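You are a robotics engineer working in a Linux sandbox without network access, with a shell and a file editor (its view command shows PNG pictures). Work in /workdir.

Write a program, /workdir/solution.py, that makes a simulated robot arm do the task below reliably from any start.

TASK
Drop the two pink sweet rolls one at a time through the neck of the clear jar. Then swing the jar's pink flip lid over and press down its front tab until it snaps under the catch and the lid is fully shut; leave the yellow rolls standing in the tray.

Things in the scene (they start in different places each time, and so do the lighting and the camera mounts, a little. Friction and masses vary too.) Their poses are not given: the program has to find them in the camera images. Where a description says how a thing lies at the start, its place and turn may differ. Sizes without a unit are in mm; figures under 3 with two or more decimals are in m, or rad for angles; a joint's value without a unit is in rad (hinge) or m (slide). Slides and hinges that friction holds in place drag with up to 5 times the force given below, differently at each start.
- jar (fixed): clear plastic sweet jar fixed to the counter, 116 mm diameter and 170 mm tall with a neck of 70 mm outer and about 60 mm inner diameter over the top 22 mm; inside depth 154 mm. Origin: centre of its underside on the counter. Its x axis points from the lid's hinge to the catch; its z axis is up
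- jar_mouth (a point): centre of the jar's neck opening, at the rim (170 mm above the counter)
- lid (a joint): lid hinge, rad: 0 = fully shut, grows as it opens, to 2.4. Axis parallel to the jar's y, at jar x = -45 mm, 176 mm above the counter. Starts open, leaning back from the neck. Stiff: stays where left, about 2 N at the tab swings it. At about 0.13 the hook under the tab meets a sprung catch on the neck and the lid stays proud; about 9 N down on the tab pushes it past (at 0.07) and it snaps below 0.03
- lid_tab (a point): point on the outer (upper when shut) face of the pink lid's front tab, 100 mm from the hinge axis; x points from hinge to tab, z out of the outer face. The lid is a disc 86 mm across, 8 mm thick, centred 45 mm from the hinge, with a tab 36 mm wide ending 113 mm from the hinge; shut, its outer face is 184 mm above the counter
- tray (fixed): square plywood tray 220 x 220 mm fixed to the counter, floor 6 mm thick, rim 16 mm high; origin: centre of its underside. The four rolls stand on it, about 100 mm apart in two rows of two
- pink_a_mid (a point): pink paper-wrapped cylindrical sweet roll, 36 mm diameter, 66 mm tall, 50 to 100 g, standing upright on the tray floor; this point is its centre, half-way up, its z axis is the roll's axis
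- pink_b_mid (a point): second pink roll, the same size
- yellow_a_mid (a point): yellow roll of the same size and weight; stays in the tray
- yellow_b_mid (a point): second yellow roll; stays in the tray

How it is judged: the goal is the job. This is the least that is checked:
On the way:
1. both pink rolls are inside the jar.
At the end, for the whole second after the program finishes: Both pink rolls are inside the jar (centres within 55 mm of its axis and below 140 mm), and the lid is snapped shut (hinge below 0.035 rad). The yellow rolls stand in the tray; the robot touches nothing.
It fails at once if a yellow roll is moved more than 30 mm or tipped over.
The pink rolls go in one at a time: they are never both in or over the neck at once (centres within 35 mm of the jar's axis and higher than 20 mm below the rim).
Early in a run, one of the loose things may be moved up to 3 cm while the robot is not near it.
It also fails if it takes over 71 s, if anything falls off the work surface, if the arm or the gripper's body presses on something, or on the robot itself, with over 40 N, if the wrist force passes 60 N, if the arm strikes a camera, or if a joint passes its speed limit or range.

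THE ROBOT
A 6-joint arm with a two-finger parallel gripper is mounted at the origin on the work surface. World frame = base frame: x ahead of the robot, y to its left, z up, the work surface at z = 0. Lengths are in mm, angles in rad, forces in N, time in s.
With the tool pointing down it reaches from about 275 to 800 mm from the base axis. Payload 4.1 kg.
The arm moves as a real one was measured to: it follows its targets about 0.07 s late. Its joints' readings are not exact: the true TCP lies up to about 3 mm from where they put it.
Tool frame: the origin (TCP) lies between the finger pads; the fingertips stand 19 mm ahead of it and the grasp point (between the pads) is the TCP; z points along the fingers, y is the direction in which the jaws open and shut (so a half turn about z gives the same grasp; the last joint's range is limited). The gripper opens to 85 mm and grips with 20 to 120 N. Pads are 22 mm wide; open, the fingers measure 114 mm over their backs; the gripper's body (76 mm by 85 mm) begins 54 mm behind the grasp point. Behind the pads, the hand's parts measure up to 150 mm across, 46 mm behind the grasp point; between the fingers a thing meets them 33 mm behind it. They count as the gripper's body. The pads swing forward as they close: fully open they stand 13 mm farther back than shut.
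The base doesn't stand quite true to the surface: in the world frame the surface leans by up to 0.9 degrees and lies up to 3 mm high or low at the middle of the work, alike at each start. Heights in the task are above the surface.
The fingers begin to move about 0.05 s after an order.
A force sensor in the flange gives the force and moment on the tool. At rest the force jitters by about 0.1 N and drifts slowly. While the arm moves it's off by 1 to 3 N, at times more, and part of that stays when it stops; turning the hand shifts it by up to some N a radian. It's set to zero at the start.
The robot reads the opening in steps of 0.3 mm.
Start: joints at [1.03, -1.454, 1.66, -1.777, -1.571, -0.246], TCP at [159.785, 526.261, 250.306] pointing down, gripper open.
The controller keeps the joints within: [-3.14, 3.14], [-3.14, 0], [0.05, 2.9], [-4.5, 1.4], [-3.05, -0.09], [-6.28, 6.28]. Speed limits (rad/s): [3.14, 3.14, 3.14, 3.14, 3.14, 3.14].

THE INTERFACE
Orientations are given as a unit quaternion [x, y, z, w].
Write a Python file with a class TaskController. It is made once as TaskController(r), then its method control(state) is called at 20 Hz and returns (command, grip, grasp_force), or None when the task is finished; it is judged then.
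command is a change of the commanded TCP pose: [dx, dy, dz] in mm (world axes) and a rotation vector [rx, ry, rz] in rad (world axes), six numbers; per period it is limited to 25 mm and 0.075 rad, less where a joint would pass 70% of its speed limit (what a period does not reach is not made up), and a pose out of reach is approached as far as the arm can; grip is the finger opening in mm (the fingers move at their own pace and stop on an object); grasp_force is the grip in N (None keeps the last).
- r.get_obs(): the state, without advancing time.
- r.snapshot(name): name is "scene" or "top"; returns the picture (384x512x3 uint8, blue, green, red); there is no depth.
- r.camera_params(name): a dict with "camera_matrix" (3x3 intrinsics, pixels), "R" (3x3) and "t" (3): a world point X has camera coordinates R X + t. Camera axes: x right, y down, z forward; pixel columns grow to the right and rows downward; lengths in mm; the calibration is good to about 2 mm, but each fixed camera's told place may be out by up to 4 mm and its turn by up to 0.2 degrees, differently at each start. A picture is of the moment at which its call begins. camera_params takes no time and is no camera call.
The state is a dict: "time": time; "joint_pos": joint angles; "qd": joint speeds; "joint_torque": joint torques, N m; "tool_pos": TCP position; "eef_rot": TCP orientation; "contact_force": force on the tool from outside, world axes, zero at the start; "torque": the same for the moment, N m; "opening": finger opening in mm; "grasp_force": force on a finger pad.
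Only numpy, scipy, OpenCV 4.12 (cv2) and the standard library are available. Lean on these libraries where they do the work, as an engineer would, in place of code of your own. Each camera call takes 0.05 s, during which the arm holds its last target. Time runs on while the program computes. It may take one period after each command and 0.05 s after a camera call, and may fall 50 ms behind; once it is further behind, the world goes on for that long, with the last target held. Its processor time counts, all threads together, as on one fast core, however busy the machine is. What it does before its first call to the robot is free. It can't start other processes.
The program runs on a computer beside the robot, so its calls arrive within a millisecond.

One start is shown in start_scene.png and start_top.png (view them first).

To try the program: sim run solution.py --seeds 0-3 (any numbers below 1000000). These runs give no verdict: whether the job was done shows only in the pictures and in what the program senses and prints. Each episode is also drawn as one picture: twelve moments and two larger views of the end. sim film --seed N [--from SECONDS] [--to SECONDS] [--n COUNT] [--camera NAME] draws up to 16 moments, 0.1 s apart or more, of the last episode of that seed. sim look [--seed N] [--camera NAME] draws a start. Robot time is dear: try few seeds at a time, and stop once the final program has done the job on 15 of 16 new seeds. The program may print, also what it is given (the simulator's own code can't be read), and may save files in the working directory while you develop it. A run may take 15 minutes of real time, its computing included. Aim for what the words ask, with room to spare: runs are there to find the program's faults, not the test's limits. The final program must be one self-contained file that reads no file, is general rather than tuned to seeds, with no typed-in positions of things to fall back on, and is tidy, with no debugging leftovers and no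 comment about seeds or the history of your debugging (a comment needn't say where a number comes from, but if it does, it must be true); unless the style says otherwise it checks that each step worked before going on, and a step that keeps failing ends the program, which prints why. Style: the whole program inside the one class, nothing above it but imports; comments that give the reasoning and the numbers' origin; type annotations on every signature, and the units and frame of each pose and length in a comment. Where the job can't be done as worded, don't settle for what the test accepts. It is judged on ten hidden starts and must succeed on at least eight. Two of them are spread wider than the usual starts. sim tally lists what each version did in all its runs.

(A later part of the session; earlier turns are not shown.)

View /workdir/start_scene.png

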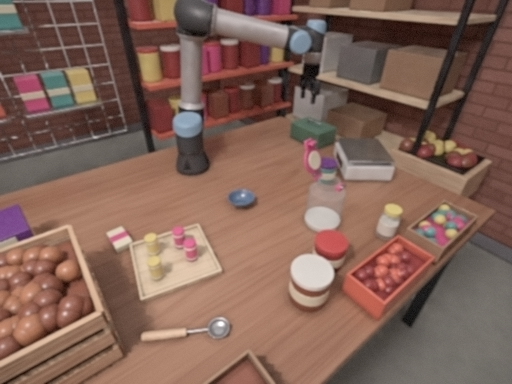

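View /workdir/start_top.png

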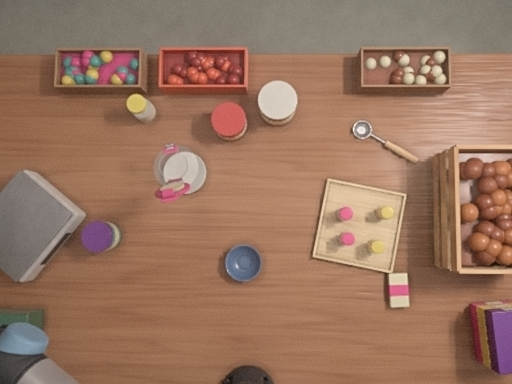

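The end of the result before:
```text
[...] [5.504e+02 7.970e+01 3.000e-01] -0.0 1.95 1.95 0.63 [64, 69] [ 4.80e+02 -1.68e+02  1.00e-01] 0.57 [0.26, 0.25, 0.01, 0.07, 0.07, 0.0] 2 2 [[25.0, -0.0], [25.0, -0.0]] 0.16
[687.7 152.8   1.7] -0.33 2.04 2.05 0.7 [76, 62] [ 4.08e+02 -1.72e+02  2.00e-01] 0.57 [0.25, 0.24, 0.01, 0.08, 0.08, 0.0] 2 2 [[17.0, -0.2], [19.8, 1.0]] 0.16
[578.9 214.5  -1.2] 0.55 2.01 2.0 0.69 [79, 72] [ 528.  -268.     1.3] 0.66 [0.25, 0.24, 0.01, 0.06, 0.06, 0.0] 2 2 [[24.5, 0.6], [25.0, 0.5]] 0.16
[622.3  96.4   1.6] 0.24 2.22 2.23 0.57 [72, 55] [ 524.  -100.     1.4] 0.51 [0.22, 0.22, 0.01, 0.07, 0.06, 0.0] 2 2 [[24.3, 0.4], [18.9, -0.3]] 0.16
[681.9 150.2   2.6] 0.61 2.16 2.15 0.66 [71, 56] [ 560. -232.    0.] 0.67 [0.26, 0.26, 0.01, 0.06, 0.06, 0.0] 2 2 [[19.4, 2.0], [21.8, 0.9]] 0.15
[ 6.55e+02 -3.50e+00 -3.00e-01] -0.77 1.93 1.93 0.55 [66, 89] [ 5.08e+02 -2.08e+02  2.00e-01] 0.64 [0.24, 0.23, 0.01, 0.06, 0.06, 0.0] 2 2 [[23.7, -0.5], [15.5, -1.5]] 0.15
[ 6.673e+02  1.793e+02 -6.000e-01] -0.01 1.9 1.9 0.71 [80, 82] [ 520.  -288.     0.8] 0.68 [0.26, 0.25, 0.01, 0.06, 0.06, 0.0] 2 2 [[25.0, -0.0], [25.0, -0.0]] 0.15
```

```bash
cd /workdir; sed -i 's/(1.0, 0.04)/(1.0, 0.025)/' solution.py
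cat > devtail.py <<'E'

import pickle, time, os
Base=TaskController
class TaskController(Base):
    PROBE=__PROBE__
    def __init__(s,r):
        super().__init__(r); s.log=[]; s.views=[]; s.fn='/workdir/logs/%d.pkl'%time.time_ns()
    def view(s,n):
        v=super().view(n); s.views.append((s.state['time'],n,v[0].astype('uint8'),v[1])); return v
    def control(s,st):
        o=super().control(st)
        g=s.job; names=[]
        while g is not None and g.gi_frame is not None: names.append(g.gi_code.co_name); g=g.gi_yieldfrom
        s.log.append((st['time'],'/'.join(names[1:]),s.target.copy(),np.array(st['tool_pos']),np.array(st['contact_force']),st['opening'],np.array(st['joint_pos'])))
        if o is None:
            s.look()
            print('jar',s.jar.round(1),round(s.jar_yaw,2),'top-only',s.jar_seen[0].round(1),s.fn)
            pickle.dump(dict(log=s.log,views=s.views,jar=s.jar,yaw=s.jar_yaw,seen=s.jar_seen,tray=s.tray),open(s.fn,'wb'))
        return o
    def find_rolls(s,t):
        p,y=super().find_rolls(t); print(round(s.state['time'],1),'rolls',np.round(p)[...,:2].tolist(),np.round(y)[...,:2].tolist(),getattr(s,'rs','')); return p,y
    def has_moved(s,*a):
        o=super().has_moved(*a); print(round(s.state['time'],1),'moved',o,getattr(s,'hm','')); return o
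    def jar_holds_pink(s,*a):
        o=super().jar_holds_pink(*a); print('jarpink',o,getattr(s,'jp','')); return o
    def set_fingers(s,o):
        if s.PROBE and o>0 and s.target[2]>170 and s.holds_roll():
            c=s.target.copy(); res=[]
            for u in ((1,0),(-1,0),(0,1),(0,-1)):
                d=s.jar_to_world(np.r_[u,0.],np.zeros(3),s.jar_yaw)
                yield from s.settle()
                z=np.array(s.state['contact_force'])
                for i in range(45):
                    yield s.step_to(s.target+np.r_[d*.6,0])
                    if -(s.state['contact_force']-z)@d>2.5: break
                res.append((s.state['tool_pos']-c[:3])@d)
                yield from s.move([c],80.)
            print('PROBE',np.round(res,1),'centre',round((res[0]-res[1])/2,1),round((res[2]-res[3])/2,1))
        yield from super().set_fingers(o)
E
mkdir -p logs; cat > mk.sh <<'E'
cat solution.py devtail.py | sed "s/__PROBE__/$1/" > dev.py
E
sh mk.sh False; sim run dev.py --seeds 0
```

```text
seed 0: ran (39.01 s, 0.16 s of it while the program computed)
  peaks (forces smoothed over 0.04 s; joint_speed as a share of its limit): {'wrist_N': 30.33, 'joint_speed': 0.57}
  printed:
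    2.4 rolls [[449.0, -66.0], [506.0, -139.0]] [[424.0, -127.0], [531.0, -44.0]] [0.27, 0.26, 0.02, 0.07, 0.06, 0.0]
    4.9 moved False (0.9859757423400879, (10, 10))
    13.5 rolls [[449.0, -66.0]] [[424.0, -127.0], [531.0, -44.0]] [0.27, 0.02, 0.01, 0.07, 0.06, 0.0]
    jarpink True 0.411386593204775
    15.8 moved False (0.9754001498222351, (10, 10))
    24.4 rolls [] [[424.0, -127.0], [531.0, -44.0]] [0.02, 0.01, 0.01, 0.07, 0.06, 0.0]
    jarpink True 0.39669421487603307
    Done: both pink rolls are in the jar and the lid is shut.
    jar [528.8 206.6   1.8] -0.48 top-only [529.9 206.    0. ] /workdir/logs/1799223312687213712.pkl
seed 0 drawn, picture: /workdir/pics/film_13_0.png
1 run
```

View /workdir/pics/film_13_0.png

```bash
cd /workdir; cat > tr.py <<'E'
import pickle,glob,sys,numpy as np
d=pickle.load(open(sorted(glob.glob('logs/*'))[int(sys.argv[1])],'rb'))
c,s=np.cos(d['yaw']),np.sin(d['yaw']); R=np.array([[c,s,0],[-s,c,0],[0,0,1]])
np.set_printoptions(suppress=True,precision=1,floatmode='fixed')
for i,(t,n,tg,p,f,o,q) in enumerate(d['log']):
    if sys.argv[2] in n and i%int(sys.argv[3])==0: print('%.2f'%t,n.split('/',1)[-1],R@(p-d['jar']),'%.1f'%(tg[2]-p[2]),R@f,'%.1f'%o)
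E
python3 tr.py -1 fill 5; python3 tr.py -1 swing 4;python3 tr.py -1 latch 1
```

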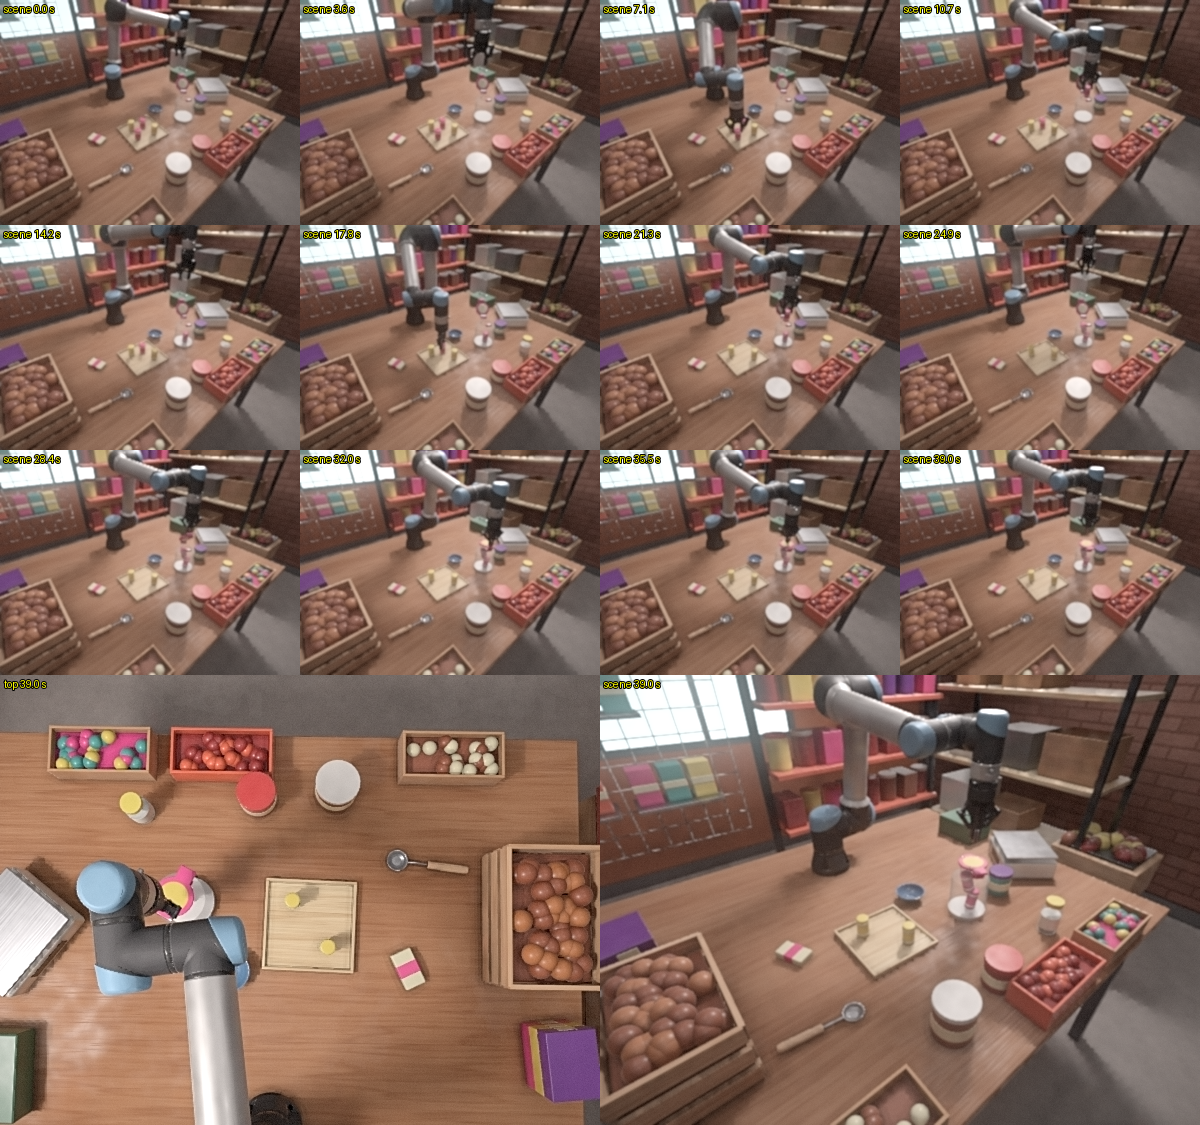

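```text
0.00 stand_aside/travel/move [-474.5  114.8  248.5] 3.0 [0.0 0.0 0.0] 85.4
0.51 stand_aside/travel/move [-474.5  114.6  275.4] 36.0 [-0.8  0.1 -2.1] 62.1
0.76 stand_aside/travel/move [-470.7  114.9  352.4] 18.0 [-1.3 -1.6  2.1] 62.1
1.01 stand_aside/travel/move [-451.3  113.5  373.4] -0.2 [ 1.4  0.7 -0.5] 62.1
1.26 stand_aside/travel/move [-427.3  111.2  373.3] -0.0 [ 2.6 -0.0  0.0] 62.1
1.51 stand_aside/travel/move [-403.7  107.8  373.3] -0.0 [ 4.7 -0.0 -0.5] 62.1
1.76 stand_aside/travel/move [-380.4  103.4  373.3] -0.0 [ 5.2 -1.4 -0.9] 62.1
2.01 stand_aside/travel/move [-357.6   98.0  373.2] 0.0 [ 6.6 -3.3 -0.0] 62.1
2.26 stand_aside/travel/move [-340.6   93.4  373.2] 0.0 [ 6.9 -4.2  0.2] 62.1
2.61 pick/travel/move [-330.1   91.5  373.3] -0.1 [ 5.2 -4.6 -0.4] 62.1
2.86 pick/travel/move [-260.9   79.4  373.3] -0.1 [ 6.4 -4.5  0.2] 62.1
3.11 pick/travel/move [-161.6   46.9  373.2] 0.0 [ 7.2 -2.6 -0.3] 62.1
3.36 pick/travel/move [-70.8  -4.8 373.2] 0.0 [ 7.2 -5.3 -0.6] 62.1
3.61 pick/travel/move [  7.7 -73.6 373.2] 0.0 [ 6.6 -3.9 -1.9] 62.1
3.86 pick/travel/move [  71.0 -156.7  373.2] 0.0 [ 7.4 -4.0 -0.3] 62.1
4.11 pick/travel/move [ 116.5 -250.4  372.9] -8.1 [ 8.1 -5.2  1.4] 62.1
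4.36 pick/travel/move [ 137.2 -312.6  333.6] -42.1 [ 7.2 -6.2  1.0] 62.1
4.61 pick/travel/move [ 138.7 -318.1  234.3] -43.5 [ 6.8 -4.1 -0.1] 62.1
4.86 pick/travel/move [ 138.0 -318.0  159.3] -10.0 [ 7.3 -5.0 -1.9] 62.1
5.16 pick/move [ 138.6 -318.0  136.4] -17.1 [ 6.2 -5.6 -0.4] 62.1
5.41 pick/settle [ 138.1 -318.0  101.2] -3.9 [ 6.3 -4.4 -1.7] 62.1
5.66 pick/lower [ 138.3 -318.0   97.1] -1.9 [ 7.0 -4.5  0.3] 62.1
5.91 pick/lower [ 138.3 -318.0   92.5] -2.3 [ 7.0 -4.6  0.1] 62.1
6.16 pick/lower [ 138.3 -318.0   87.5] -2.3 [ 6.6 -4.4  0.0] 62.1
6.41 pick/lower [ 138.3 -318.0   82.5] -3.8 [ 6.9 -4.5  0.1] 62.1
6.66 pick/lower [ 138.3 -318.0   72.0] -5.7 [ 7.2 -4.1  0.2] 62.1
6.91 pick/set_fingers/set_fingers [ 138.2 -318.0   65.2] 0.1 [ 6.4 -4.5 -0.1] 48.7
7.16 drop/travel/move [ 138.3 -318.0   65.7] 8.6 [ 6.6 -4.3 -1.7] 34.6
7.41 drop/travel/move [ 138.0 -318.0  106.1] 43.1 [ 6.0 -4.1 -2.6] 34.6
7.66 drop/travel/move [ 138.6 -318.0  206.4] 47.8 [ 6.4 -5.1 -1.2] 34.6
7.91 drop/travel/move [ 138.5 -316.9  310.5] 36.7 [ 6.1 -4.6  1.2] 34.6
8.16 drop/travel/move [ 131.3 -271.7  369.6] 3.6 [ 6.8 -6.9  0.7] 34.6
8.41 drop/travel/move [ 104.3 -174.5  373.2] 0.1 [ 7.5 -5.0 -0.5] 34.6
8.66 drop/travel/move [ 58.2 -80.6 373.1] -1.5 [ 8.3 -6.2 -2.1] 34.6
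8.91 drop/travel/move [ 10.6 -12.6 351.7] -32.9 [ 6.2 -4.0  1.3] 34.6
9.16 drop/travel/move [ -0.2   0.1 272.4] -23.7 [ 7.2 -4.3 -2.2] 34.6
9.41 drop/move [ -0.2  -0.1 240.7] 0.3 [ 6.7 -4.5 -1.2] 34.6
9.66 drop/lower [ -0.0  -0.0 240.9] -0.7 [ 7.0 -4.8 -1.0] 34.6
9.91 drop/lower [ -0.0  -0.0 238.0] -1.8 [ 6.7 -4.7 -0.6] 34.6
10.16 drop/lower [ -0.0  -0.0 234.0] -1.8 [ 6.7 -4.1 -0.7] 34.6
10.41 drop/lower [ -0.0  -0.0 229.9] -1.7 [ 6.5 -4.5 -0.6] 34.6
10.66 drop/lower [ -0.0  -0.0 225.9] -1.7 [ 7.5 -4.7 -0.5] 34.6
10.91 drop/lower [  0.0   0.0 221.6] -3.9 [ 7.3 -4.4 -0.5] 34.6
11.16 drop/lower [ -0.0   0.0 212.9] -3.9 [ 6.2 -4.6 -1.1] 34.6
11.41 drop/lower [ -0.0  -0.0 204.1] -3.1 [ 7.2 -4.8 -1.1] 34.6
11.66 drop/set_fingers/set_fingers [ -0.0   0.0 201.0] 0.0 [ 6.8 -4.5  0.3] 55.2
11.91 stand_aside/travel/move [ -0.1  -0.0 201.3] 8.7 [ 7.0 -4.4 -0.8] 62.1
12.16 stand_aside/travel/move [ -0.1  -0.1 242.0] 43.0 [ 6.7 -4.3 -2.7] 62.1
12.41 stand_aside/travel/move [ -5.4   3.8 335.7] 26.7 [ 7.2 -5.0  0.9] 62.1
12.66 stand_aside/travel/move [-64.8  35.9 373.0] 0.3 [ 8.2 -5.2  0.9] 62.1
12.91 stand_aside/travel/move [-162.4   73.0  373.2] 0.1 [ 7.3 -4.4 -0.7] 62.1
13.16 stand_aside/travel/move [-265.1   90.6  373.2] 0.0 [ 6.6 -4.0  0.6] 62.1
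13.41 stand_aside/travel/move [-331.6   92.7  373.4] -0.1 [ 5.4 -4.2 -0.2] 62.1
13.76 pick/travel/move [-322.4   88.7  373.3] -0.0 [ 5.1 -4.0 -0.1] 62.1
14.01 pick/travel/move [-243.4   63.4  373.2] 0.0 [ 6.2 -3.7  0.9] 62.1
14.26 pick/travel/move [-150.6   15.2  373.2] 0.0 [ 6.5 -2.6 -1.1] 62.1
14.51 pick/travel/move [-70.2 -51.4 373.2] 0.0 [ 5.9 -1.0  1.3] 62.1
14.76 pick/travel/move [  -6.2 -133.8  373.2] 0.0 [ 4.8 -0.5  0.4] 62.1
15.01 pick/travel/move [  37.7 -226.3  371.3] -13.5 [ 4.2 -2.3  0.9] 62.1
15.26 pick/travel/move [  54.1 -277.1  319.7] -45.6 [ 3.3 -1.7  1.2] 62.1
15.51 pick/travel/move [  54.5 -279.3  217.3] -38.7 [ 3.4 -0.2 -0.9] 62.1
15.76 pick/move [  53.8 -279.3  153.9] -7.1 [ 3.7  0.5 -1.7] 62.1
16.06 pick/move [  54.3 -279.3  128.9] -17.2 [3.8 0.0 0.2] 62.1
16.31 pick/settle [  53.9 -279.3   98.1] -0.8 [ 3.2 -0.6 -1.1] 62.1
16.56 pick/lower [  54.2 -279.3   96.5] -2.2 [ 3.0 -0.2  0.2] 62.1
16.81 pick/lower [  54.2 -279.3   91.5] -2.3 [ 3.0  0.2 -0.0] 62.1
17.06 pick/lower [  54.2 -279.3   86.5] -2.3 [3.4 0.0 0.5] 62.1
17.31 pick/lower [  54.2 -279.3   81.4] -5.1 [ 2.8 -0.3  0.5] 62.1
17.56 pick/lower [  54.2 -279.3   69.4] -4.2 [ 2.7  0.0 -0.8] 62.1
17.81 pick/set_fingers/set_fingers [  54.1 -279.3   65.2] 0.0 [ 2.8  0.1 -0.1] 41.5
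18.06 drop/travel/move [  53.9 -279.3   67.8] 15.5 [ 2.8  0.1 -2.9] 34.6
18.31 drop/travel/move [  54.0 -279.3  123.3] 46.9 [ 3.2 -0.4 -2.7] 34.6
18.56 drop/travel/move [  54.5 -279.3  227.5] 47.8 [ 1.7 -0.7  0.4] 34.6
18.81 drop/travel/move [  54.8 -276.3  328.3] 29.9 [3.1 0.9 0.9] 34.6
19.06 drop/travel/move [  56.5 -235.4  372.6] 0.6 [ 4.0 -2.1  0.5] 34.6
19.31 drop/travel/move [  51.8 -163.0  373.2] 0.1 [ 4.8 -2.6 -1.2] 34.6
19.56 drop/travel/move [ 34.9 -87.9 373.2] 0.1 [ 7.4 -3.3 -1.5] 34.6
19.81 drop/travel/move [  9.7 -20.6 362.0] -25.2 [ 6.4 -3.4  0.3] 34.6
20.06 drop/travel/move [  0.0   0.1 289.2] -31.3 [ 7.0 -4.3 -3.6] 34.6
20.31 drop/move [ -0.3  -0.2 241.7] -0.7 [ 6.7 -4.3 -2.5] 34.6
20.56 drop/settle [ -0.0  -0.0 240.9] 0.1 [ 7.2 -4.7 -0.8] 34.6
20.81 drop/lower [ -0.0  -0.0 238.8] -1.8 [ 6.5 -4.8 -0.7] 34.6
21.06 drop/lower [ -0.0  -0.0 234.7] -1.7 [ 6.8 -4.9 -0.8] 34.6
21.31 drop/lower [ -0.0  -0.0 230.7] -1.7 [ 6.3 -4.5 -1.0] 34.6
21.56 drop/lower [ -0.0  -0.0 226.7] -1.7 [ 6.7 -4.3 -1.2] 34.6
21.81 drop/lower [ -0.0  -0.0 222.9] -3.4 [ 6.9 -4.1 -0.5] 34.6
22.06 drop/lower [ -0.0  -0.0 214.7] -3.9 [ 6.7 -4.5 -0.5] 34.6
22.31 drop/lower [ -0.0  -0.0 205.9] -3.9 [ 6.9 -4.2 -0.7] 34.6
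22.56 drop/set_fingers/set_fingers [ -0.0   0.0 200.9] 0.1 [ 7.0 -4.6  0.2] 48.0
22.81 stand_aside/travel/move [  0.0   0.0 201.0] 3.0 [ 6.7 -4.6  0.1] 62.1
23.06 stand_aside/travel/move [ -0.2  -0.1 227.8] 36.2 [ 6.3 -5.3 -1.1] 62.1
23.31 stand_aside/travel/move [ -1.5   1.4 319.2] 33.6 [ 7.2 -5.5  1.1] 62.1
23.56 stand_aside/travel/move [-47.5  27.2 371.4] 1.8 [ 9.4 -4.4  1.2] 62.1
23.81 stand_aside/travel/move [-142.3   67.0  373.2] 0.1 [ 8.2 -3.2 -0.4] 62.1
24.06 stand_aside/travel/move [-244.6   88.7  373.2] 0.1 [ 6.2 -4.0 -1.1] 62.1
24.31 stand_aside/travel/move [-324.2   92.8  373.4] -0.2 [ 6.0 -4.8  0.1] 62.1
24.76 swing_lid/travel/move [-330.4   90.1  373.2] 0.0 [ 4.6 -4.2 -0.7] 48.7
24.96 swing_lid/travel/move [-283.2   71.9  373.2] 0.0 [ 4.9 -3.1 -0.4] 18.9
25.16 swing_lid/travel/move [-210.8   35.0  372.1] -11.1 [ 8.0 -6.1  1.7] 0.0
25.36 swing_lid/travel/move [-166.5    6.0  341.3] -36.2 [ 7.5 -5.9  2.3] 0.0
25.56 swing_lid/travel/move [-159.2   -0.1  280.5] -20.2 [ 7.1 -4.4 -2.1] 0.0
25.76 swing_lid/settle [-159.4   -0.1  256.1] -0.2 [ 6.7 -4.3  0.0] 0.0
25.96 swing_lid/move [-159.1    0.0  255.9] -0.0 [ 6.3 -4.8  0.5] 0.0
26.16 swing_lid/move [-149.1    0.0  256.0] 0.1 [ 7.3 -5.0 -0.9] 0.0
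26.36 swing_lid/move [-135.3   -0.1  258.4] 5.5 [-1.0 -5.1  0.6] 0.0
26.56 swing_lid/move [-124.3    0.1  267.9] 4.8 [-3.6 -6.7  5.4] 0.0
26.76 swing_lid/move [-111.6    0.1  276.3] 3.6 [-3.5 -8.3  7.9] 0.0
26.96 swing_lid/move [-97.9   0.1 282.9] 2.3 [-2.6 -7.9 10.1] 0.0
27.16 swing_lid/move [-83.5   0.1 287.3] 1.3 [ 0.2 -6.7  6.9] -0.0
27.36 swing_lid/move [-68.7   0.1 289.9] 0.3 [ 1.2 -5.5  4.9] -0.0
27.56 swing_lid/move [-53.7   0.2 290.6] -1.0 [ 1.5 -5.1  5.9] -0.0
27.76 swing_lid/move [-38.7   0.2 289.2] -2.5 [ 2.4 -4.6  7.6] -0.0
27.96 swing_lid/move [-24.1   0.2 285.3] -3.8 [ 4.0 -4.5  7.2] -0.0
28.16 swing_lid/move [-10.3   0.3 279.3] -5.1 [ 5.3 -3.6  7.2] -0.0
28.36 swing_lid/move [  2.3   0.3 271.2] -6.2 [ 5.9 -3.2  8.1] -0.0
28.56 swing_lid/move [ 13.6   0.3 261.2] -7.3 [ 7.7 -3.3  7.9] -0.0
28.76 swing_lid/move [ 23.0   0.3 249.6] -8.1 [ 8.2 -2.5  7.9] -0.0
28.96 swing_lid/move [ 30.5   0.3 236.6] -6.9 [ 9.4 -1.9  7.3] -0.0
29.06 latch_lid/move [ 32.9   0.3 231.2] -0.9 [ 9.7 -1.6  6.2] -0.0
29.11 latch_lid/move [ 33.3   0.3 230.1] 1.8 [ 9.7 -1.9  5.5] -0.0
29.16 latch_lid/move [ 33.3   0.1 230.4] 3.2 [ 7.0 -4.9 -0.2] 0.0
29.21 latch_lid/move [ 34.0   0.0 231.5] 2.4 [ 6.3 -5.1 -0.4] 0.0
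29.26 latch_lid/move [ 36.0   0.0 233.0] 0.9 [ 5.8 -4.7  0.4] 0.0
29.31 latch_lid/move [ 39.2   0.1 233.8] 0.1 [ 5.9 -4.9  0.7] 0.0
29.36 latch_lid/move [ 43.0   0.1 234.1] -0.1 [ 6.5 -4.9  0.3] 0.0
29.41 latch_lid/move [ 46.8   0.0 234.0] -0.1 [ 1.8 -5.1  2.8] 0.0
29.46 latch_lid/settle [ 49.4   0.1 234.0] -0.1 [ 2.1 -4.5  2.5] -0.0
29.51 latch_lid/settle [ 51.1   0.1 234.0] -0.0 [ 2.2 -4.4  2.3] -0.0
29.56 latch_lid/settle [ 51.6   0.1 234.0] -0.0 [ 1.8 -4.6  2.3] -0.0
29.61 latch_lid/settle [ 51.7   0.1 234.0] -0.0 [ 2.0 -4.5  2.2] -0.0
29.66 latch_lid [ 51.7   0.1 234.0] -0.5 [ 2.8 -4.7  1.8] -0.0
29.71 latch_lid [ 51.7   0.1 234.0] -1.0 [ 2.6 -4.6  2.6] -0.0
29.76 latch_lid [ 51.7   0.1 233.7] -1.2 [ 3.0 -4.5  3.3] -0.0
29.81 latch_lid [ 51.8   0.1 233.3] -1.4 [ 4.0 -4.2  3.6] -0.0
29.86 latch_lid [ 51.9   0.1 232.9] -1.4 [ 5.2 -4.3  3.8] -0.0
29.91 latch_lid [ 52.0   0.1 232.4] -1.5 [ 5.9 -4.2  3.8] -0.0
29.96 latch_lid [ 52.1   0.1 232.0] -1.5 [ 6.8 -4.2  4.4] -0.0
30.01 latch_lid [ 52.2   0.1 231.6] -1.6 [ 7.8 -4.2  4.7] -0.0
30.06 latch_lid [ 52.3   0.1 231.1] -1.7 [ 8.5 -4.3  5.1] -0.0
30.11 latch_lid [ 52.4   0.1 230.7] -1.7 [ 9.3 -4.5  5.2] -0.0
30.16 latch_lid [ 52.4   0.1 230.2] -1.8 [10.1 -4.0  5.6] -0.0
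30.21 latch_lid [ 52.5   0.1 229.8] -1.8 [ 9.9 -4.3  5.5] -0.0
30.26 latch_lid [ 52.5   0.1 229.3] -1.8 [ 9.8 -3.8  5.4] -0.0
30.31 latch_lid [ 52.5   0.1 228.8] -1.8 [10.2 -4.1  5.5] -0.0
30.36 latch_lid [ 52.5   0.1 228.3] -1.8 [10.3 -4.3  5.1] -0.0
30.41 latch_lid [ 52.5   0.1 227.8] -1.8 [10.5 -4.2  5.3] -0.0
30.46 latch_lid [ 52.5   0.1 227.3] -1.8 [10.5 -4.3  5.4] -0.0
30.51 latch_lid [ 52.5   0.1 226.8] -1.8 [10.3 -4.3  5.2] -0.0
30.56 latch_lid [ 52.5   0.1 226.3] -1.8 [10.3 -4.6  5.5] -0.0
30.61 latch_lid [ 52.5   0.1 225.8] -1.8 [10.5 -4.3  5.4] -0.0
30.66 latch_lid [ 52.5   0.1 225.3] -1.8 [10.5 -4.4  5.5] -0.0
30.71 latch_lid [ 52.5   0.1 224.8] -1.9 [10.2 -4.3  5.5] -0.0
30.76 latch_lid [ 52.6   0.1 224.3] -1.9 [10.1 -4.3  5.7] -0.0
30.81 latch_lid [ 52.6   0.1 223.8] -1.8 [10.2 -4.3  5.7] -0.0
30.86 latch_lid [ 52.5   0.1 223.3] -1.8 [10.3 -4.3  5.6] -0.0
30.91 latch_lid [ 52.5   0.1 222.8] -1.8 [10.4 -4.6  5.7] -0.0
30.96 latch_lid [ 52.6   0.1 222.3] -1.8 [10.3 -4.7  5.8] -0.0
31.01 latch_lid [ 52.6   0.1 221.8] -1.9 [10.6 -4.3  5.3] -0.0
31.06 latch_lid [ 52.6   0.1 221.3] -1.8 [10.5 -4.5  5.4] -0.0
31.11 latch_lid [ 52.6   0.1 220.8] -1.8 [10.5 -4.6  5.2] -0.0
31.16 latch_lid [ 52.6   0.1 220.3] -1.8 [10.5 -4.2  5.3] -0.0
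31.21 latch_lid [ 52.6   0.1 219.8] -1.8 [10.6 -4.4  5.3] -0.0
31.26 latch_lid [ 52.6   0.1 219.3] -1.8 [10.7 -4.1  4.9] -0.0
31.31 latch_lid [ 52.6   0.1 218.8] -1.8 [11.0 -4.0  5.0] -0.0
31.36 latch_lid [ 52.6   0.1 218.3] -1.8 [10.8 -4.3  5.2] -0.0
31.41 latch_lid [ 52.6   0.1 217.8] -1.8 [11.1 -4.2  5.9] -0.0
31.46 latch_lid [ 52.7   0.1 217.4] -1.9 [10.9 -4.5  7.3] -0.0
31.51 latch_lid [ 52.7   0.1 217.0] -2.0 [11.0 -4.6  8.4] -0.0
31.56 latch_lid [ 52.8   0.1 216.6] -2.1 [11.4 -4.9  9.0] -0.0
31.61 latch_lid [ 52.8   0.1 216.2] -2.3 [11.7 -4.8  9.6] -0.0
31.66 latch_lid [ 52.9   0.1 215.7] -2.3 [12.2 -4.8  9.8] -0.0
31.71 latch_lid [ 53.0   0.1 215.3] -2.4 [12.6 -4.8 10.0] -0.0
31.76 latch_lid [ 53.0   0.1 214.9] -2.4 [13.0 -4.6 10.3] -0.0
31.81 latch_lid [ 53.1   0.1 214.4] -2.5 [13.8 -4.6 10.5] -0.0
31.86 latch_lid [ 53.1   0.1 213.9] -2.5 [14.6 -4.4 10.1] -0.0
31.91 latch_lid [ 53.2   0.1 213.5] -2.5 [15.6 -4.5  9.6] -0.0
31.96 latch_lid [ 53.2   0.1 212.9] -2.5 [14.5 -4.3  9.1] -0.0
32.01 latch_lid [ 53.1   0.1 212.4] -2.4 [13.8 -4.1  8.7] -0.0
32.06 latch_lid [ 53.0   0.1 211.8] -2.3 [13.3 -4.0  8.2] -0.0
32.11 latch_lid [ 53.0   0.1 211.2] -2.2 [13.0 -4.1  7.1] -0.0
32.16 latch_lid [ 52.9   0.1 210.6] -2.2 [12.3 -4.2  6.8] -0.0
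32.21 latch_lid [ 52.8   0.1 210.0] -2.1 [11.7 -4.3  5.7] -0.0
32.26 latch_lid [ 52.7   0.1 209.4] -1.9 [11.1 -4.1  4.8] -0.0
32.31 latch_lid [ 52.6   0.1 208.8] -1.8 [10.9 -4.2  3.9] -0.0
32.36 latch_lid [ 52.5   0.1 208.2] -1.7 [ 9.9 -4.1  3.6] -0.0
32.41 latch_lid [ 52.4   0.0 207.6] -1.6 [ 9.3 -3.8  3.2] -0.0
32.46 latch_lid [ 52.4   0.0 207.0] -1.6 [ 9.1 -4.2  2.9] -0.0
32.51 latch_lid [ 52.4   0.0 206.5] -1.6 [ 9.2 -4.1  2.5] -0.0
32.56 latch_lid [ 52.3   0.1 206.0] -1.5 [ 9.5 -4.4  2.9] -0.0
32.61 latch_lid [ 52.4   0.0 205.5] -1.5 [ 9.8 -4.8  3.5] -0.0
32.66 latch_lid [ 52.4   0.1 205.0] -1.6 [10.0 -4.7  4.2] -0.0
32.71 latch_lid [ 52.5   0.1 204.6] -1.7 [ 9.7 -4.6  4.9] -0.0
32.76 latch_lid [ 52.5   0.1 204.2] -1.8 [ 8.5 -5.2  9.5] 0.0
32.81 latch_lid [ 52.5   0.2 204.0] -2.0 [ 6.8 -6.2 13.2] 0.0
32.86 latch_lid [ 52.5   0.2 203.8] -2.2 [ 5.2 -7.2 16.8] 0.0
32.91 latch_lid [ 52.6   0.2 203.6] -2.3 [ 4.0 -8.1 20.1] 0.0
32.96 latch_lid [ 52.6   0.2 203.5] -2.4 [ 3.2 -8.7 22.5] 0.0
33.01 latch_lid [ 52.6   0.2 203.4] -2.5 [ 2.1 -9.4 24.9] 0.0
33.06 latch_lid [ 52.6   0.3 203.3] -2.6 [ 1.6 -9.7 26.4] 0.0
33.11 latch_lid [ 52.6   0.3 203.2] -2.6 [ 1.2 -9.9 27.7] 0.0
33.16 latch_lid [ 52.6   0.3 203.2] -2.6 [ 1.0 -9.9 28.4] 0.0
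33.21 latch_lid [ 52.6   0.3 203.2] -2.7 [  0.7 -10.1  29.2] 0.0
33.26 latch_lid/move [ 52.6   0.3 203.1] -1.7 [  0.5 -10.4  29.9] 0.0
33.31 latch_lid/move [ 52.6   0.3 203.2] 0.3 [ 1.6 -9.9 26.6] 0.0
33.36 latch_lid/move [ 52.5   0.2 203.5] 3.0 [ 5.8 -7.7 16.4] 0.0
33.41 latch_lid/move [ 52.4   0.1 204.5] 5.0 [ 7.9 -4.6  0.6] -0.0
33.46 latch_lid/move [ 52.0  -0.0 206.1] 5.4 [ 6.5 -4.1 -0.8] 0.0
33.51 latch_lid/move [ 52.0   0.0 208.6] 3.9 [ 6.2 -4.4  0.1] 0.0
33.56 latch_lid/settle [ 52.0   0.0 210.8] 1.6 [ 7.2 -4.7  0.3] 0.0
33.61 latch_lid/settle [ 52.1   0.1 212.1] 0.3 [ 7.1 -4.4  0.4] 0.0
33.66 latch_lid/settle [ 52.1   0.1 212.6] -0.1 [ 6.9 -4.6 -0.3] 0.0
33.71 latch_lid/settle [ 52.0   0.0 212.6] -0.1 [ 6.9 -4.5 -0.3] 0.0
33.76 latch_lid/lower [ 52.0   0.0 212.5] -0.4 [ 6.8 -4.4 -0.4] 0.0
33.81 latch_lid/lower [ 52.0   0.0 212.5] -0.8 [ 7.0 -4.4 -0.1] 0.0
33.86 latch_lid/lower [ 52.0   0.0 212.2] -0.9 [ 7.0 -4.6 -0.1] 0.0
33.91 latch_lid/lower [ 52.0   0.0 211.8] -0.9 [ 7.1 -4.7  0.1] 0.0
33.96 latch_lid/lower [ 52.0   0.0 211.4] -0.9 [ 7.0 -4.8  0.0] 0.0
34.01 latch_lid/lower [ 52.0   0.0 211.0] -0.9 [ 7.0 -4.8  0.0] 0.0
34.06 latch_lid/lower [ 52.0   0.0 210.6] -0.9 [ 7.2 -4.5  0.0] 0.0
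34.11 latch_lid/lower [ 52.0   0.0 210.2] -0.9 [ 6.7 -4.5  0.1] 0.0
34.16 latch_lid/lower [ 52.0   0.0 209.8] -0.9 [ 6.9 -4.7  0.3] 0.0
34.21 latch_lid/lower [ 52.0   0.0 209.4] -0.9 [ 6.7 -4.6  0.0] 0.0
34.26 latch_lid/lower [ 52.0   0.0 209.0] -0.9 [ 6.9 -4.8  0.2] 0.0
34.31 latch_lid/lower [ 52.0  -0.0 208.6] -0.9 [ 6.8 -4.5  0.0] 0.0
34.36 latch_lid/lower [ 52.0   0.0 208.2] -0.9 [ 7.3 -4.4  0.1] 0.0
34.41 latch_lid/lower [ 52.0   0.0 207.8] -0.9 [ 7.1 -4.5  0.0] 0.0
34.46 latch_lid/lower [ 52.0   0.0 207.4] -0.9 [ 7.0 -4.6  0.2] 0.0
34.51 latch_lid/lower [ 52.0   0.0 207.0] -0.9 [ 7.0 -4.7  0.5] 0.0
34.56 latch_lid/lower [ 52.0   0.0 206.6] -0.9 [ 6.6 -4.6  0.2] 0.0
34.61 latch_lid/lower [ 52.0   0.0 206.2] -0.9 [ 6.8 -4.7  0.3] 0.0
34.66 latch_lid/lower [ 52.0   0.0 205.8] -0.9 [ 6.7 -4.4  0.6] 0.0
34.71 latch_lid/lower [ 52.0   0.0 205.4] -0.9 [ 6.8 -4.5  0.6] 0.0
34.76 latch_lid/lower [ 52.0   0.0 205.0] -0.9 [ 7.1 -4.3  0.5] 0.0
34.81 latch_lid/lower [ 52.0   0.0 204.6] -0.9 [ 7.0 -4.3  0.4] 0.0
34.86 latch_lid/lower [ 52.0   0.1 204.3] 0.0 [ 4.9 -5.1  6.0] -0.0
34.91 latch_lid/move [ 52.0   0.1 204.3] 1.7 [ 4.7 -5.8  6.3] -0.0
34.96 latch_lid/move [ 52.0   0.0 204.6] 4.0 [ 7.1 -4.6 -0.4] -0.0
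35.01 latch_lid/move [ 51.8  -0.0 205.7] 5.6 [ 7.2 -4.4 -1.1] 0.0
35.06 latch_lid/move [ 51.2  -0.0 207.8] 4.5 [ 7.8 -4.6 -0.7] 0.0
35.11 latch_lid/move [ 49.4  -0.0 210.3] 2.0 [ 8.5 -4.4  0.3] 0.0
35.16 latch_lid/move [ 46.0  -0.0 211.8] 0.5 [ 8.3 -4.8  0.2] 0.0
35.21 latch_lid/move [ 41.4   0.0 212.3] 0.0 [ 7.3 -4.5  0.4] 0.0
35.26 latch_lid/move [ 36.4   0.0 212.3] -0.0 [ 7.5 -5.4  0.5] 0.0
35.31 latch_lid/move [ 31.4  -0.0 212.3] 0.0 [ 6.2 -4.8  1.0] 0.0
35.36 latch_lid/move [ 26.4   0.0 212.3] -0.0 [ 7.2 -4.8  0.5] 0.0
35.41 latch_lid/move [ 21.4   0.0 212.3] -0.0 [ 6.9 -4.7 -0.5] 0.0
35.46 latch_lid/move [ 16.3   0.0 212.3] 0.0 [ 6.8 -5.3  0.4] 0.0
35.51 latch_lid/move [ 11.4   0.0 212.3] -0.0 [ 7.1 -5.0  0.6] 0.0
35.56 latch_lid/move [  6.4   0.0 212.3] -0.0 [ 7.6 -4.9  0.2] 0.0
35.61 latch_lid/move [  1.3   0.0 212.3] -0.0 [ 6.9 -4.8  0.1] 0.0
35.66 latch_lid/move [ -3.6   0.0 212.3] -0.0 [ 7.4 -4.4  0.1] 0.0
35.71 latch_lid/move [ -8.5   0.0 212.3] -0.0 [ 6.0 -4.5 -0.1] 0.0
35.76 latch_lid/settle [-12.2   0.0 212.3] -0.1 [ 6.7 -4.2 -0.3] 0.0
35.81 latch_lid/settle [-14.3   0.1 212.5] -0.2 [ 6.1 -4.1 -0.0] 0.0
35.86 latch_lid/settle [-15.0   0.1 212.4] -0.2 [ 6.3 -4.8  0.0] 0.0
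35.91 latch_lid/settle [-15.1   0.0 212.4] -0.1 [ 6.7 -5.0 -0.1] 0.0
35.96 latch_lid/lower [-15.1   0.0 212.4] -0.5 [ 6.7 -4.7  0.1] 0.0
36.01 latch_lid/lower [-15.0   0.0 212.3] -0.8 [ 6.7 -4.7  0.5] 0.0
36.06 latch_lid/lower [-15.0   0.0 212.0] -0.9 [ 6.8 -4.6  0.4] 0.0
36.11 latch_lid/lower [-15.0   0.0 211.6] -0.9 [ 6.8 -4.7  0.3] 0.0
36.16 latch_lid/lower [-15.0   0.0 211.2] -0.9 [ 6.8 -4.6  0.2] 0.0
36.21 latch_lid/lower [-15.0   0.0 210.8] -0.9 [ 7.1 -4.8  0.2] 0.0
36.26 latch_lid/lower [-15.0   0.0 210.4] -0.9 [ 6.7 -4.6 -0.1] 0.0
36.31 latch_lid/lower [-15.0  -0.0 210.0] -0.9 [ 6.9 -4.5  0.1] 0.0
36.36 latch_lid/lower [-15.0  -0.0 209.6] -0.9 [ 6.7 -4.7 -0.1] 0.0
36.41 latch_lid/lower [-15.0   0.0 209.2] -0.9 [ 6.5 -4.4 -0.3] 0.0
36.46 latch_lid/lower [-15.0   0.0 208.8] -0.9 [ 6.8 -4.7  0.2] 0.0
36.51 latch_lid/lower [-15.0   0.0 208.4] -0.9 [ 6.9 -4.5  0.0] 0.0
36.56 latch_lid/lower [-15.0   0.0 208.0] -0.9 [ 7.0 -4.4  0.1] 0.0
36.61 latch_lid/lower [-15.0   0.0 207.6] -0.9 [ 6.7 -4.4 -0.0] 0.0
36.66 latch_lid/lower [-15.0   0.0 207.2] -0.9 [ 6.6 -4.6  0.1] 0.0
36.71 latch_lid/lower [-15.0   0.0 206.8] -0.9 [ 6.5 -4.6  0.1] 0.0
36.76 latch_lid/lower [-15.0   0.0 206.4] -0.9 [ 6.6 -4.6  0.2] 0.0
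36.81 latch_lid/lower [-15.0   0.0 206.0] -0.9 [ 6.8 -4.7  0.2] 0.0
36.86 latch_lid/lower [-15.0   0.0 205.6] -0.9 [ 6.8 -4.7  0.5] 0.0
36.91 latch_lid/lower [-15.0   0.0 205.2] -0.9 [ 7.2 -4.3  0.1] 0.0
36.96 latch_lid/lower [-15.0   0.0 204.8] -0.9 [ 6.9 -4.2  0.5] 0.0
37.01 latch_lid/lower [-15.0   0.0 204.4] -0.9 [ 7.1 -4.3  0.1] 0.0
37.06 latch_lid/lower [-15.0   0.1 204.1] 0.0 [ 4.7 -5.9  6.7] -0.0
37.11 latch_lid/move [-15.0   0.1 204.1] 2.5 [ 4.2 -6.8  7.4] -0.0
37.16 latch_lid/move [-15.0   0.0 204.5] 7.1 [ 6.8 -4.4 -0.6] -0.0
37.21 latch_lid/move [-15.1  -0.1 206.2] 12.9 [ 7.3 -5.1 -1.4] 0.0
37.26 latch_lid/move [-15.2  -0.1 210.5] 16.2 [ 6.9 -4.9 -1.1] 0.0
37.31 latch_lid/move [-15.1  -0.1 216.9] 17.2 [ 7.4 -5.0 -0.7] 0.0
37.36 latch_lid/move [-15.0  -0.0 224.4] 17.2 [ 7.3 -4.2  0.3] 0.0
37.41 latch_lid/move [-15.0   0.0 232.0] 17.2 [ 7.2 -4.2 -0.1] 0.0
37.46 latch_lid/move [-15.0   0.0 239.6] 17.1 [ 7.0 -5.2 -0.5] 0.0
37.51 latch_lid/move [-15.0   0.0 247.1] 14.5 [ 7.2 -5.2 -0.9] 0.0
37.56 latch_lid/move [-14.9   0.1 254.4] 9.8 [ 7.0 -4.7  0.2] 0.0
```

```bash
cd /workdir; cat > fk.py <<'E'
import pickle,glob,numpy as np
d=pickle.load(open(sorted(glob.glob('logs/*'))[-1],'rb'))
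def fk(q):
    T=np.diag([-1.,-1,1,1])
    for t,a,dd,al in zip(q,[0,-425,-392.2,0,0,0],[162.5,0,0,133.3,99.7,99.6],[np.pi/2,0,0,np.pi/2,-np.pi/2,0]):
        c,s=np.cos(t),np.sin(t);ca,sa=np.cos(al),np.sin(al)
        T=T@np.array([[c,-s*ca,s*sa,a*c],[s,c*ca,-c*sa,a*s],[0,sa,ca,dd],[0,0,0,1]])
    return T
for l in d['log'][::150]: print((fk(l[6])[:3,3]-l[3]).round(1))
L=(fk(d['log'][0][6])[:3,3]-d['log'][0][3])[2]
for z in (200,290,330,350,360,375):
    h=z+L+99.6-162.5; print(z,[round(np.hypot(np.sqrt(425**2+392**2+2*425*392*np.cos(q3)-h*h)+99.7,133.3)) for q3 in (.05,.4)])
E
python3 fk.py
```

```text
[  0.5  -0.4 154.3]
[ -0.5  -0.5 154.3]
[ -0.4  -0.6 154.2]
[  0.3  -0.7 154.3]
[ -0.4  -0.7 154.3]
200 [873, 856]
290 [833, 815]
330 [810, 792]
350 [798, 779]
360 [792, 773]
375 [782, 762]
```

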